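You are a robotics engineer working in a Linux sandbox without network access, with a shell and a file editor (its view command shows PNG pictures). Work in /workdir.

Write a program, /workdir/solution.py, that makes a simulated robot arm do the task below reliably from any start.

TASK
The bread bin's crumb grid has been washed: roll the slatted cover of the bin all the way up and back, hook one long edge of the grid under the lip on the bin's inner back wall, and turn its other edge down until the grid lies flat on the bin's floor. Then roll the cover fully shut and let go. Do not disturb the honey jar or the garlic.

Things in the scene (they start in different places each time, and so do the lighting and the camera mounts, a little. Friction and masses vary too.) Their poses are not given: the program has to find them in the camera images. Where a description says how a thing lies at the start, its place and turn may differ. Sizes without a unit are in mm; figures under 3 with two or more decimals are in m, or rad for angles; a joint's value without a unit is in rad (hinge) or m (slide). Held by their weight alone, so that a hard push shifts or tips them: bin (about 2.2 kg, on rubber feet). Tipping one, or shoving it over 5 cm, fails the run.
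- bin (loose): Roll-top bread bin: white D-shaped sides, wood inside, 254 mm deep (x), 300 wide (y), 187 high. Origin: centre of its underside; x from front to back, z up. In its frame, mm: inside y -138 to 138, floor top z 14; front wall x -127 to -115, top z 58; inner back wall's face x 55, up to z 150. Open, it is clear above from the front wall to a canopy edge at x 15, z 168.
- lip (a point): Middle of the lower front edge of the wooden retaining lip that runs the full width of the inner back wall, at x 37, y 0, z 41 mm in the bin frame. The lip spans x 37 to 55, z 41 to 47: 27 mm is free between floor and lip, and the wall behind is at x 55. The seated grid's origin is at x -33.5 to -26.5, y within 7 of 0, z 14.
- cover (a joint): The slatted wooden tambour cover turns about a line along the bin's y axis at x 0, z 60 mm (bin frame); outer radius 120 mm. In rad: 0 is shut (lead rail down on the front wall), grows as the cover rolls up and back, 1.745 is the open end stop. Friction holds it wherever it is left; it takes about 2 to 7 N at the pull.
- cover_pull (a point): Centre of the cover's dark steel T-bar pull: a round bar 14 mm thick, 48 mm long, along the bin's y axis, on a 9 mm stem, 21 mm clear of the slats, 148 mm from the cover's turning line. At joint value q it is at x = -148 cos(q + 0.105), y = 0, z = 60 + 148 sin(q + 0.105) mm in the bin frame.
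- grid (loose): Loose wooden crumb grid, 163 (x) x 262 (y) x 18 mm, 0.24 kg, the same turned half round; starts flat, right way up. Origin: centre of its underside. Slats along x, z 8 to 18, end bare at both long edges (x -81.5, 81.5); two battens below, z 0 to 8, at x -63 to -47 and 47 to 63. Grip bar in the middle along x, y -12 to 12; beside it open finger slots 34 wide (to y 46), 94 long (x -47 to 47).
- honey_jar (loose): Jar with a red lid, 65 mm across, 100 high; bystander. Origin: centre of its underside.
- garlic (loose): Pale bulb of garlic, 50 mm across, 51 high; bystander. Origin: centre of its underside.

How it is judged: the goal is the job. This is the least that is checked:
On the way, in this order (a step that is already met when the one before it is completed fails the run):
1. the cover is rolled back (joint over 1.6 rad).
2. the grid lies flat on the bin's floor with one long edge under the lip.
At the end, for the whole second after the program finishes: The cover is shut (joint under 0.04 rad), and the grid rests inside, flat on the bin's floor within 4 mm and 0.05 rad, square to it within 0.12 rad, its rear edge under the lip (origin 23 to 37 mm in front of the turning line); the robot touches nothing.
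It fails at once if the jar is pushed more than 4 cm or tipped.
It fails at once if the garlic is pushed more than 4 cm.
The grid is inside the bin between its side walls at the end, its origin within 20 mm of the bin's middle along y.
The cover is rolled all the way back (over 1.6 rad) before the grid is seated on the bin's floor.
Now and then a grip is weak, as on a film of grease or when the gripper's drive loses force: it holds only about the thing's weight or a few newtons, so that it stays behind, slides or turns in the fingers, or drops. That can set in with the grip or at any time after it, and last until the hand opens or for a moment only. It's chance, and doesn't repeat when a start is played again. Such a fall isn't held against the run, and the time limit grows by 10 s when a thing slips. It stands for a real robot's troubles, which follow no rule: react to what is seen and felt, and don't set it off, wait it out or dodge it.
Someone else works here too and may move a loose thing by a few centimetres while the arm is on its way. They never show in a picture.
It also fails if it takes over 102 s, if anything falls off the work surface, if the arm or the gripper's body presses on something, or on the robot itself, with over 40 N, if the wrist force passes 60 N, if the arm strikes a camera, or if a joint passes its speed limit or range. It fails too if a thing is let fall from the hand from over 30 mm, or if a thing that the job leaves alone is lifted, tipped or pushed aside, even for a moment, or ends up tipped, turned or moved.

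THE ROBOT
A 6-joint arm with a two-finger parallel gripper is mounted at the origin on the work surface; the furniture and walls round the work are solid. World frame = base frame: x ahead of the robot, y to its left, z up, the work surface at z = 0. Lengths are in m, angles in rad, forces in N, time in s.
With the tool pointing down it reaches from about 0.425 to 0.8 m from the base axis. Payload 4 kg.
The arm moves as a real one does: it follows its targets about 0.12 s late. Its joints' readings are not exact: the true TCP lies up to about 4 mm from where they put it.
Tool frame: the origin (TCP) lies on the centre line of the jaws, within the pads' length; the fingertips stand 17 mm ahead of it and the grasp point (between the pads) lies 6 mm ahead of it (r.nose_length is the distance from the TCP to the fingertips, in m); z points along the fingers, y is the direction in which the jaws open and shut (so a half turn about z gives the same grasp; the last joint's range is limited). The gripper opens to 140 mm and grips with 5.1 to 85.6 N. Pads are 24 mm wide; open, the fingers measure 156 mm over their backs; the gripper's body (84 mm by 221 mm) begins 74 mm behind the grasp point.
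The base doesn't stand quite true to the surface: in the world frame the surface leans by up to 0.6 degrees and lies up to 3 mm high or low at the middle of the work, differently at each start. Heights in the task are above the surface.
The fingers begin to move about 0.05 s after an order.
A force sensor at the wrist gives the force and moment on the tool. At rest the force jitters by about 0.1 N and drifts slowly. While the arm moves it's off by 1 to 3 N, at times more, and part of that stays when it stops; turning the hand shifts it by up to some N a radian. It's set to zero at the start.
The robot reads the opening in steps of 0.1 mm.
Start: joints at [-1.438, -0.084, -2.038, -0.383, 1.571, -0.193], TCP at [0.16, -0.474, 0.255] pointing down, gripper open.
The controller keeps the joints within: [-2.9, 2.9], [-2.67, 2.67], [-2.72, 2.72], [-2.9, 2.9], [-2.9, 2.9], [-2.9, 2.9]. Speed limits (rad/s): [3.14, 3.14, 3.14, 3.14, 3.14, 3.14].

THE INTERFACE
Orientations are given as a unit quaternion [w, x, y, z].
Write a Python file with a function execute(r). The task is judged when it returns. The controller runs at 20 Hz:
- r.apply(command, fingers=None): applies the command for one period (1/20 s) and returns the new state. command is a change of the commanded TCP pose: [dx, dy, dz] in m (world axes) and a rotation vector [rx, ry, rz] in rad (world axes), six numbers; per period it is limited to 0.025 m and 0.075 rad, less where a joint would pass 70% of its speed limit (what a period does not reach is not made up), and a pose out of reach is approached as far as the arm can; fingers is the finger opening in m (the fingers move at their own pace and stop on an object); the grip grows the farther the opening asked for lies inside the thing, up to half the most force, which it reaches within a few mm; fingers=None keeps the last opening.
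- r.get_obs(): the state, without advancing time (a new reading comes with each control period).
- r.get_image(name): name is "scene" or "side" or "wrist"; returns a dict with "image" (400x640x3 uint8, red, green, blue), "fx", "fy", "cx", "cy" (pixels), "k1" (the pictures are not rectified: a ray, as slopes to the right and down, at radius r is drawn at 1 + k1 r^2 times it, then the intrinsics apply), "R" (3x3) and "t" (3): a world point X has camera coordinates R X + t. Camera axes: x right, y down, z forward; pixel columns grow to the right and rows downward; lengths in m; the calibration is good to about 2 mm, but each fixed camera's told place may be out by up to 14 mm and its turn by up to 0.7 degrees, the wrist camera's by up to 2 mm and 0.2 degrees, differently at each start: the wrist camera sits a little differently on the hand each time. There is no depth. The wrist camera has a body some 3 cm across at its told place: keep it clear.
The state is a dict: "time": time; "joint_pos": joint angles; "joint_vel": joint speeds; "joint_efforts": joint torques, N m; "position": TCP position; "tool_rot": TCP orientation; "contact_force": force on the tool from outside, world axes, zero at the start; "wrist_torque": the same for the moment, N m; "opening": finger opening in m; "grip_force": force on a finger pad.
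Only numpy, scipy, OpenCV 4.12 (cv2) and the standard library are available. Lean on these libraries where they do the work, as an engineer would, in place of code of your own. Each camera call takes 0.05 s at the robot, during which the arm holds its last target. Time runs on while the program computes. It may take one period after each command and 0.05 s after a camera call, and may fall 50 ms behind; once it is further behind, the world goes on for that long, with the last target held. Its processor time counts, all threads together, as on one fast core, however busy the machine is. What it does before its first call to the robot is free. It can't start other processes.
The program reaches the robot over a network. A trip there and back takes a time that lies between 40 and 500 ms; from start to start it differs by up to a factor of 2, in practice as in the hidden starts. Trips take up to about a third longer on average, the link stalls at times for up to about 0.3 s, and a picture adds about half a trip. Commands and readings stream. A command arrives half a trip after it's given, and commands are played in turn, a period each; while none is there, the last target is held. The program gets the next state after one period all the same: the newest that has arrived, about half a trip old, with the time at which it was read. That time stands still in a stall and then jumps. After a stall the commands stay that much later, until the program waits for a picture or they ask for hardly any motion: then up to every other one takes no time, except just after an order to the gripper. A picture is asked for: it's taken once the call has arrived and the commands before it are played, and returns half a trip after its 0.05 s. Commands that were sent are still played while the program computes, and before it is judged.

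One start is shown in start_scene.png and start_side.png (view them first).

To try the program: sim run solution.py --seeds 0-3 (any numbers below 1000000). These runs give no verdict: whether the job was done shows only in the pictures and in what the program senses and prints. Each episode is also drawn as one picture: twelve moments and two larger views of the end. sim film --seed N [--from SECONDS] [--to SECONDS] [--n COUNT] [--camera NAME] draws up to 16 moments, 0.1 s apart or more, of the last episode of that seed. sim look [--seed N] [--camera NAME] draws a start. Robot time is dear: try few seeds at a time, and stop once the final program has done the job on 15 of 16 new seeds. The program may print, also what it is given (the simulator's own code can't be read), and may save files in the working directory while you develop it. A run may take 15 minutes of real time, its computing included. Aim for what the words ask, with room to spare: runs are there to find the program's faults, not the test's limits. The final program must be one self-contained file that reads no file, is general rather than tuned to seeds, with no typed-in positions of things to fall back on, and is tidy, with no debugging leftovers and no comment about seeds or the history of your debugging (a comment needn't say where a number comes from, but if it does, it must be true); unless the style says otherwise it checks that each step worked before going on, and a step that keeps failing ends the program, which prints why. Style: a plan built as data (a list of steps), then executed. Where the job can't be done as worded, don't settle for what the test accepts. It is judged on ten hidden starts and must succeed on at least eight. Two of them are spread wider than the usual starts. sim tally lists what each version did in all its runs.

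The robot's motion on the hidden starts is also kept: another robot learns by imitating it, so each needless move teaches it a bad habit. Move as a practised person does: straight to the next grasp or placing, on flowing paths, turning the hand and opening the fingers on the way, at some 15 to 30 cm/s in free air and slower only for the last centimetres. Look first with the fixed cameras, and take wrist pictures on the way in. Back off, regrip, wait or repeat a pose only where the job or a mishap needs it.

View /workdir/start_scene.png

View /workdir/start_side.png

```bash
cd /workdir; ls -la; sim --help; sim run --help; sim look --help; sim film --help; nproc; python3 -V
```

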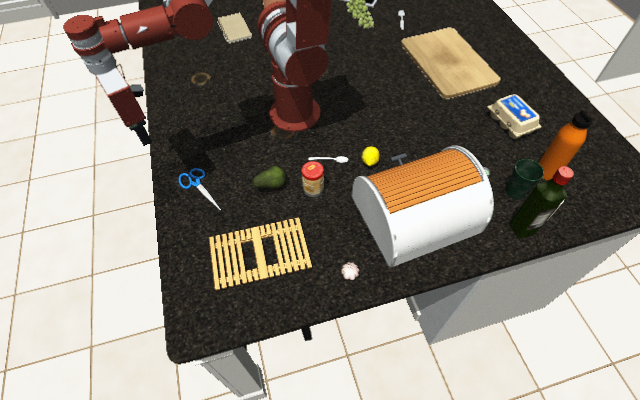

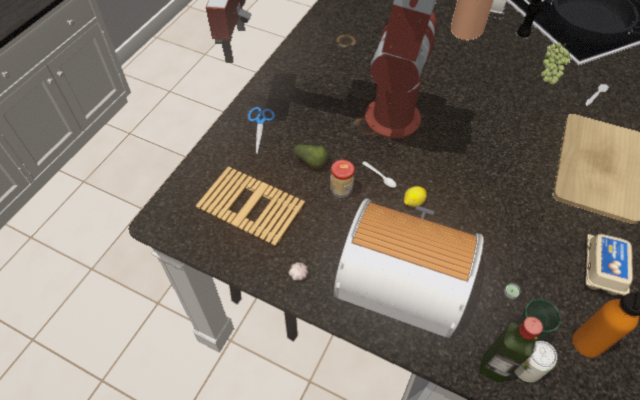

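```text
total 828
drwxr-xr-x  3 agent agent   4096 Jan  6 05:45 .
drwxr-xr-x 23 root  root    4096 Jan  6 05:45 ..
drwxr-xr-x  2 agent agent   4096 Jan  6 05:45 pics
-rw-r--r--  1 agent agent 425343 Jan  1  1970 start_scene.png
-rw-r--r--  1 agent agent 405994 Jan  1  1970 start_side.png
usage: sim [-h] {run,look,film,tally} ...

positional arguments:
  {run,look,film,tally}

options:
  -h, --help            show this help message and exit
usage: sim run [-h] [--seeds SEEDS] [--film] program

positional arguments:
  program

options:
  -h, --help     show this help message and exit
  --seeds SEEDS
  --film
usage: sim look [-h] [--seed SEED] [--camera CAMERA]

options:
  -h, --help       show this help message and exit
  --seed SEED
  --camera CAMERA
usage: sim film [-h] [--seed SEED] [--from START] [--to STOP] [--n N]
                [--camera CAMERA]

options:
  -h, --help       show this help message and exit
  --seed SEED
  --from START
  --to STOP
  --n N
  --camera CAMERA
4
Python 3.13.15
```

```bash
cd /workdir; for s in 0 1 2 3 4 5; do sim look --seed $s; done; sim look --seed 0 --camera wrist; ls -la pics; sim tally; python3 -c "import cv2,scipy,numpy;print(cv2.__version__,scipy.__version__,numpy.__version__)"; pip list 2>/dev/null
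```

```text
picture: /workdir/pics/look_1.png
picture: /workdir/pics/look_2.png
picture: /workdir/pics/look_3.png
picture: /workdir/pics/look_4.png
picture: /workdir/pics/look_5.png
picture: /workdir/pics/look_6.png
picture: /workdir/pics/look_7.png
total 2812
drwxr-xr-x 2 agent agent   4096 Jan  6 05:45 .
drwxr-xr-x 3 agent agent   4096 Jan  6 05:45 ..
-rw-r--r-- 1 agent agent 412408 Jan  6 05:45 look_1.png
-rw-r--r-- 1 agent agent 429416 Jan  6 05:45 look_2.png
-rw-r--r-- 1 agent agent 424506 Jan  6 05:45 look_3.png
-rw-r--r-- 1 agent agent 429030 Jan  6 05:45 look_4.png
-rw-r--r-- 1 agent agent 419199 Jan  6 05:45 look_5.png
-rw-r--r-- 1 agent agent 428836 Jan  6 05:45 look_6.png
-rw-r--r-- 1 agent agent 318866 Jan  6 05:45 look_7.png
no runs yet
4.12.0 1.16.1 2.3.5
```

```bash
cd /workdir; python3 -c "
import cv2,numpy as np
I=[cv2.imread(f'pics/look_{i}.png') for i in range(1,7)]
print(I[0].shape)
cv2.imwrite('m.png',np.vstack([np.hstack(I[i:i+2]) for i in (0,2,4)]))"
```

View /workdir/m.png

View /workdir/pics/look_7.png

```text
(400, 640, 3)
```

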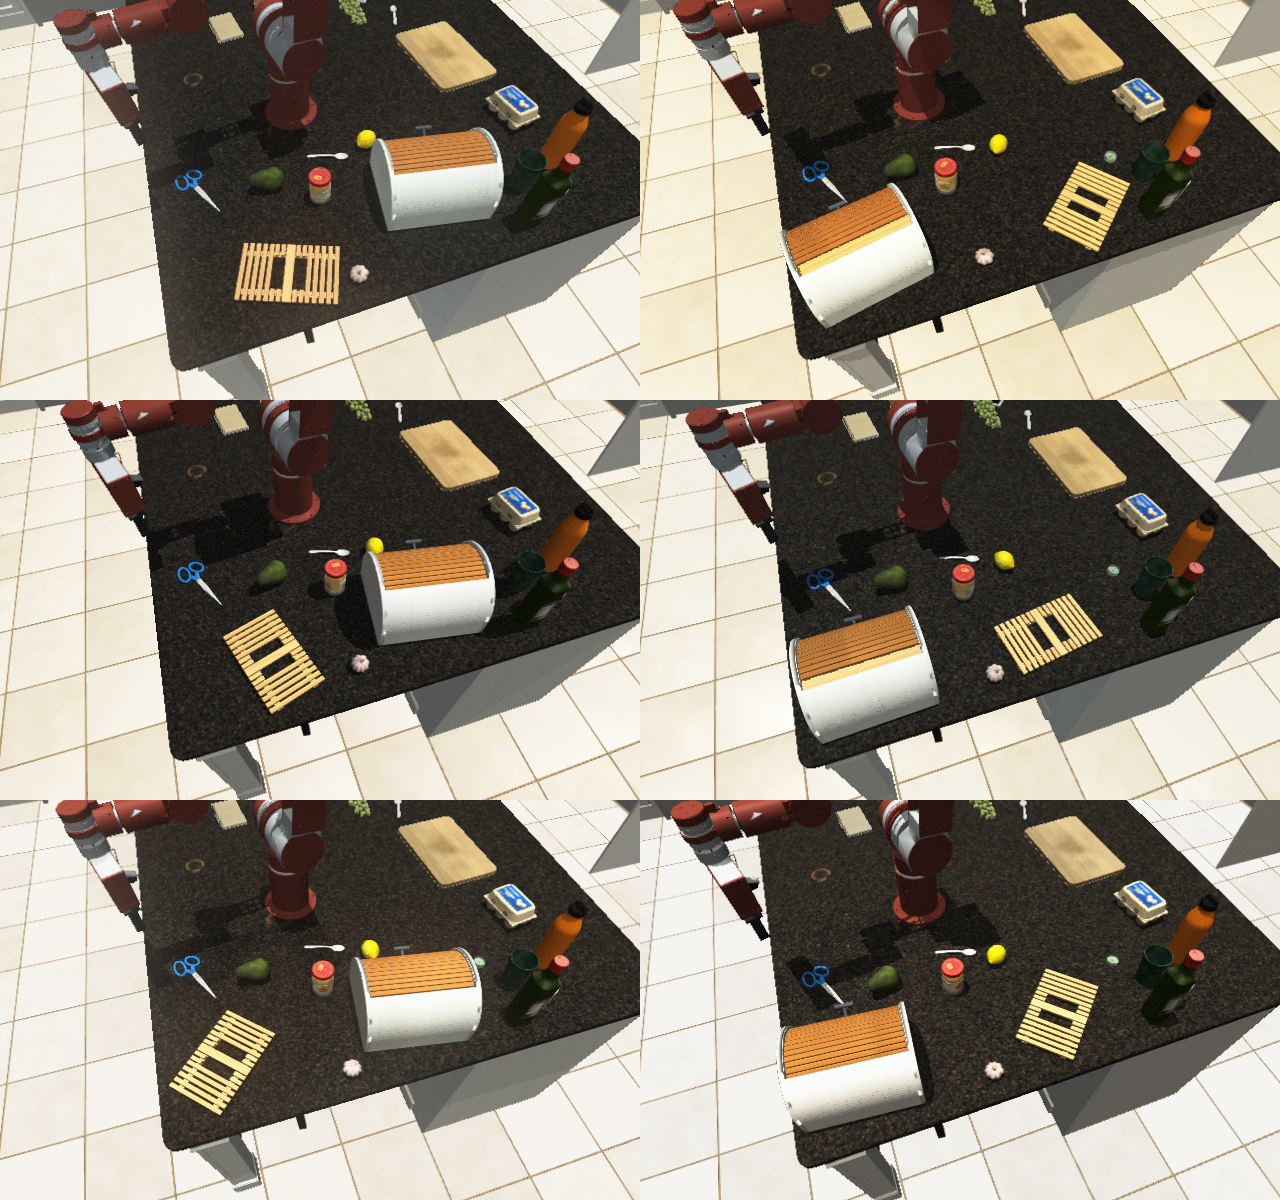

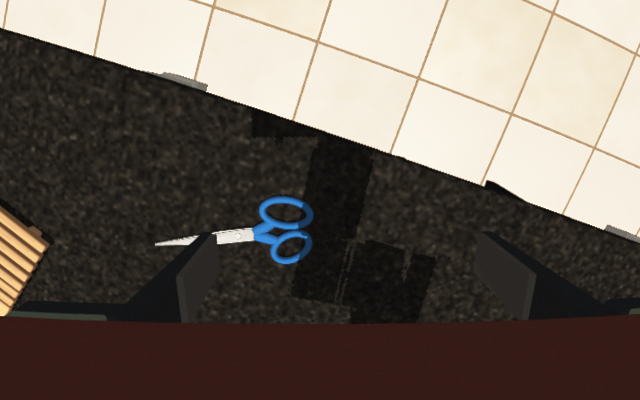

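```bash
cd /workdir; mkdir -p d; cat > probe.py <<'E'
import numpy as np, pickle, glob, time, os
def execute(r):
    o=r.get_obs()
    d={'obs':o}
    for n in ('scene','side','wrist'):
        d[n]=r.get_image(n)
    o2=r.get_obs()
    print(o2['time'], [a for a in dir(r) if not a.startswith('_')])
    pickle.dump(d,open('d/start_%d.pkl'%time.time_ns(),'wb'))
E
sim run probe.py --seeds 0-11; ls d; python3 -c "
import pickle,glob,numpy as np
np.set_printoptions(precision=4,suppress=True)
from scipy.spatial.transform import Rotation as Ro
for f in sorted(glob.glob('d/start*'))[:2]:
  d=pickle.load(open(f,'rb'));print(d['obs'])
  for n in ('scene','side','wrist'):
    c=d[n];print(n,{k:v for k,v in c.items() if k!='image'},-np.array(c['R']).T@c['t'])
  R=Ro.from_quat(d['obs']['tool_rot'],scalar_first=True).as_matrix();print(R)
  print(R.T@(-np.array(c['R']).T@c['t']-d['obs']['position']),R.T@np.array(c['R']).T)
"
```

```text
seed 0: ran (1.9 s)
  peaks (forces smoothed over 0.04 s; joint_speed as a share of its limit): {'wrist_N': 0.11, 'joint_speed': 0.0}
  printed:
    0.5583 ['IKError', 'apply', 'get_image', 'get_obs', 'nose_length']
seed 1: ran (1.82 s)
  peaks (forces smoothed over 0.04 s; joint_speed as a share of its limit): {'wrist_N': 0.06, 'joint_speed': 0.0}
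  printed:
    0.475 ['IKError', 'apply', 'get_image', 'get_obs', 'nose_length']
seed 2: ran (2.04 s)
  peaks (forces smoothed over 0.04 s; joint_speed as a share of its limit): {'wrist_N': 0.46, 'joint_speed': 0.0}
  printed:
    0.6667 ['IKError', 'apply', 'get_image', 'get_obs', 'nose_length']
seed 3: ran (1.93 s)
  peaks (forces smoothed over 0.04 s; joint_speed as a share of its limit): {'wrist_N': 0.46, 'joint_speed': 0.0}
  printed:
    0.5833 ['IKError', 'apply', 'get_image', 'get_obs', 'nose_length']
seed 4: ran (2.13 s)
  peaks (forces smoothed over 0.04 s; joint_speed as a share of its limit): {'wrist_N': 0.12, 'joint_speed': 0.0}
  printed:
    0.75 ['IKError', 'apply', 'get_image', 'get_obs', 'nose_length']
seed 5: ran (2.02 s)
  peaks (forces smoothed over 0.04 s; joint_speed as a share of its limit): {'wrist_N': 0.07, 'joint_speed': 0.0}
  printed:
    0.65 ['IKError', 'apply', 'get_image', 'get_obs', 'nose_length']
seed 6: ran (2.02 s)
  peaks (forces smoothed over 0.04 s; joint_speed as a share of its limit): {'wrist_N': 0.45, 'joint_speed': 0.0}
  printed:
    0.65 ['IKError', 'apply', 'get_image', 'get_obs', 'nose_length']
seed 7: ran (2.05 s)
  peaks (forces smoothed over 0.04 s; joint_speed as a share of its limit): {'wrist_N': 0.07, 'joint_speed': 0.0}
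  printed:
    0.675 ['IKError', 'apply', 'get_image', 'get_obs', 'nose_length']
seed 8: ran (1.82 s)
  peaks (forces smoothed over 0.04 s; joint_speed as a share of its limit): {'wrist_N': 0.12, 'joint_speed': 0.0}
  printed:
    0.4917 ['IKError', 'apply', 'get_image', 'get_obs', 'nose_length']
seed 9: ran (1.98 s)
  peaks (forces smoothed over 0.04 s; joint_speed as a share of its limit): {'wrist_N': 0.11, 'joint_speed': 0.0}
  printed:
    0.625 ['IKError', 'apply', 'get_image', 'get_obs', 'nose_length']
seed 10: ran (2.03 s)
  peaks (forces smoothed over 0.04 s; joint_speed as a share of its limit): {'wrist_N': 0.07, 'joint_speed': 0.0}
  printed:
    0.6667 ['IKError', 'apply', 'get_image', 'get_obs', 'nose_length']
seed 11: ran (1.81 s)
  peaks (forces smoothed over 0.04 s; joint_speed as a share of its limit): {'wrist_N': 0.45, 'joint_speed': 0.0}
  printed:
    0.4583 ['IKError', 'apply', 'get_image', 'get_obs', 'nose_length']
12 run
start_1799214407780476951.pkl
start_1799214407798075817.pkl
start_1799214407830819636.pkl
start_1799214407854453091.pkl
start_1799214411813948711.pkl
start_1799214411844756007.pkl
start_1799214412578117580.pkl
start_1799214413350452221.pkl
start_1799214415919312109.pkl
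start_1799214416302003269.pkl
start_1799214416718785510.pkl
start_1799214416969534313.pkl
{'time': 0.0, 'joint_pos': array([-1.4384, -0.0837, -2.0472, -0.3786,  1.5708, -0.1925]), 'joint_vel': array([ 0.0002, -0.0007, -0.0027, -0.0018, -0.0036,  0.0001]), 'joint_efforts': array([ -0.0695, -26.0999,  25.8074,  -6.0937,  -0.004 ,   0.0057]), 'position': array([ 0.159 , -0.4693,  0.2496]), 'tool_rot': array([-0.0052,  0.8121, -0.5834, -0.0048]), 'contact_force': array([0., 0., 0.]), 'wrist_torque': array([-0.0001, -0.0013,  0.0008]), 'grip_force': 0.0, 'opening': 0.140481}
scene {'fx': 409.0724255458804, 'fy': 409.0724255458804, 'cx': 320.24655240658956, 'cy': 202.55520114067963, 'k1': -0.00921684251076456, 'R': array([[ 0.3276,  0.9448, -0.003 ],
       [ 0.775 , -0.2705, -0.5712],
       [-0.5404,  0.1848, -0.8208]]), 't': array([-0.1078, -0.3015,  1.4406])} [ 1.0476 -0.246   1.0099]
side {'fx': 508.9680766477982, 'fy': 508.9680766477982, 'cx': 314.0026120512184, 'cy': 199.37547100129177, 'k1': -0.01737739288766664, 'R': array([[-0.4413,  0.8973,  0.0039],
       [ 0.7257,  0.3595, -0.5866],
       [-0.5278, -0.2561, -0.8099]]), 't': array([ 0.248 , -0.2596,  1.6339])} [1.1602 0.2892 1.17  ]
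wrist {'fx': 358.8674699765886, 'fy': 358.8674699765886, 'cx': 317.77426183066484, 'cy': 199.75700031304626, 'k1': -0.07856275211259532, 'R': array([[-0.9475, -0.3197, -0.0012],
       [-0.3085,  0.9135,  0.2654],
       [-0.0838,  0.2518, -0.9641]]), 't': array([0.0175, 0.4431, 0.5504])} [ 0.1994 -0.5378  0.4131]
[[ 0.3192 -0.9477 -0.0018]
 [-0.9476 -0.3192  0.014 ]
 [-0.0139 -0.0027 -0.9999]]
[ 0.0755 -0.0169 -0.1645] [[ 0.0005 -0.9677 -0.252 ]
 [ 1.      0.0001  0.0017]
 [-0.0016 -0.252   0.9677]]
{'time': 0.0, 'joint_pos': array([-1.4384, -0.0793, -2.0472, -0.3787,  1.5709, -0.1925]), 'joint_vel': array([-0.0024, -0.0007,  0.005 , -0.0017, -0.0013, -0.0016]), 'joint_efforts': array([ -0.2474, -23.4425,  25.8833,  -6.0516,  -0.0127,  -0.002 ]), 'position': array([ 0.159 , -0.4691,  0.2475]), 'tool_rot': array([-0.0067,  0.8121, -0.5834, -0.0063]), 'contact_force': array([0., 0., 0.]), 'wrist_torque': array([-0.0116,  0.0018,  0.0088]), 'grip_force': 0.0, 'opening': 0.140481}
scene {'fx': 409.0724255458804, 'fy': 409.0724255458804, 'cx': 320.24655240658956, 'cy': 202.55520114067963, 'k1': -0.00921684251076456, 'R': array([[ 0.3099,  0.9506,  0.0152],
       [ 0.7978, -0.2514, -0.5481],
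       [-0.5172,  0.182 , -0.8363]]), 't': array([-0.1259, -0.3305,  1.43  ])} [ 1.0423 -0.2236  1.0167]
side {'fx': 508.9680766477982, 'fy': 508.9680766477982, 'cx': 314.0026120512184, 'cy': 199.37547100129177, 'k1': -0.01737739288766664, 'R': array([[-0.441 ,  0.8975,  0.0026],
       [ 0.7461,  0.3682, -0.5548],
       [-0.4989, -0.2427, -0.832 ]]), 't': array([ 0.236 , -0.3057,  1.6345])} [1.1476 0.2974 1.1897]
wrist {'fx': 358.8674699765886, 'fy': 358.8674699765886, 'cx': 317.77426183066484, 'cy': 199.75700031304626, 'k1': -0.07856275211259532, 'R': array([[-0.9475, -0.3197, -0.0021],
       [-0.3084,  0.9122,  0.2699],
       [-0.0844,  0.2563, -0.9629]]), 't': array([0.0178, 0.4418, 0.55  ])} [ 0.1995 -0.5383  0.4104]
[[ 0.3192 -0.9477 -0.0024]
 [-0.9475 -0.3192  0.0183]
 [-0.0181 -0.0036 -0.9998]]
[ 0.0755 -0.0168 -0.1643] [[ 0.0005 -0.9676 -0.2524]
 [ 1.      0.0001  0.0016]
 [-0.0015 -0.2524  0.9676]]
```

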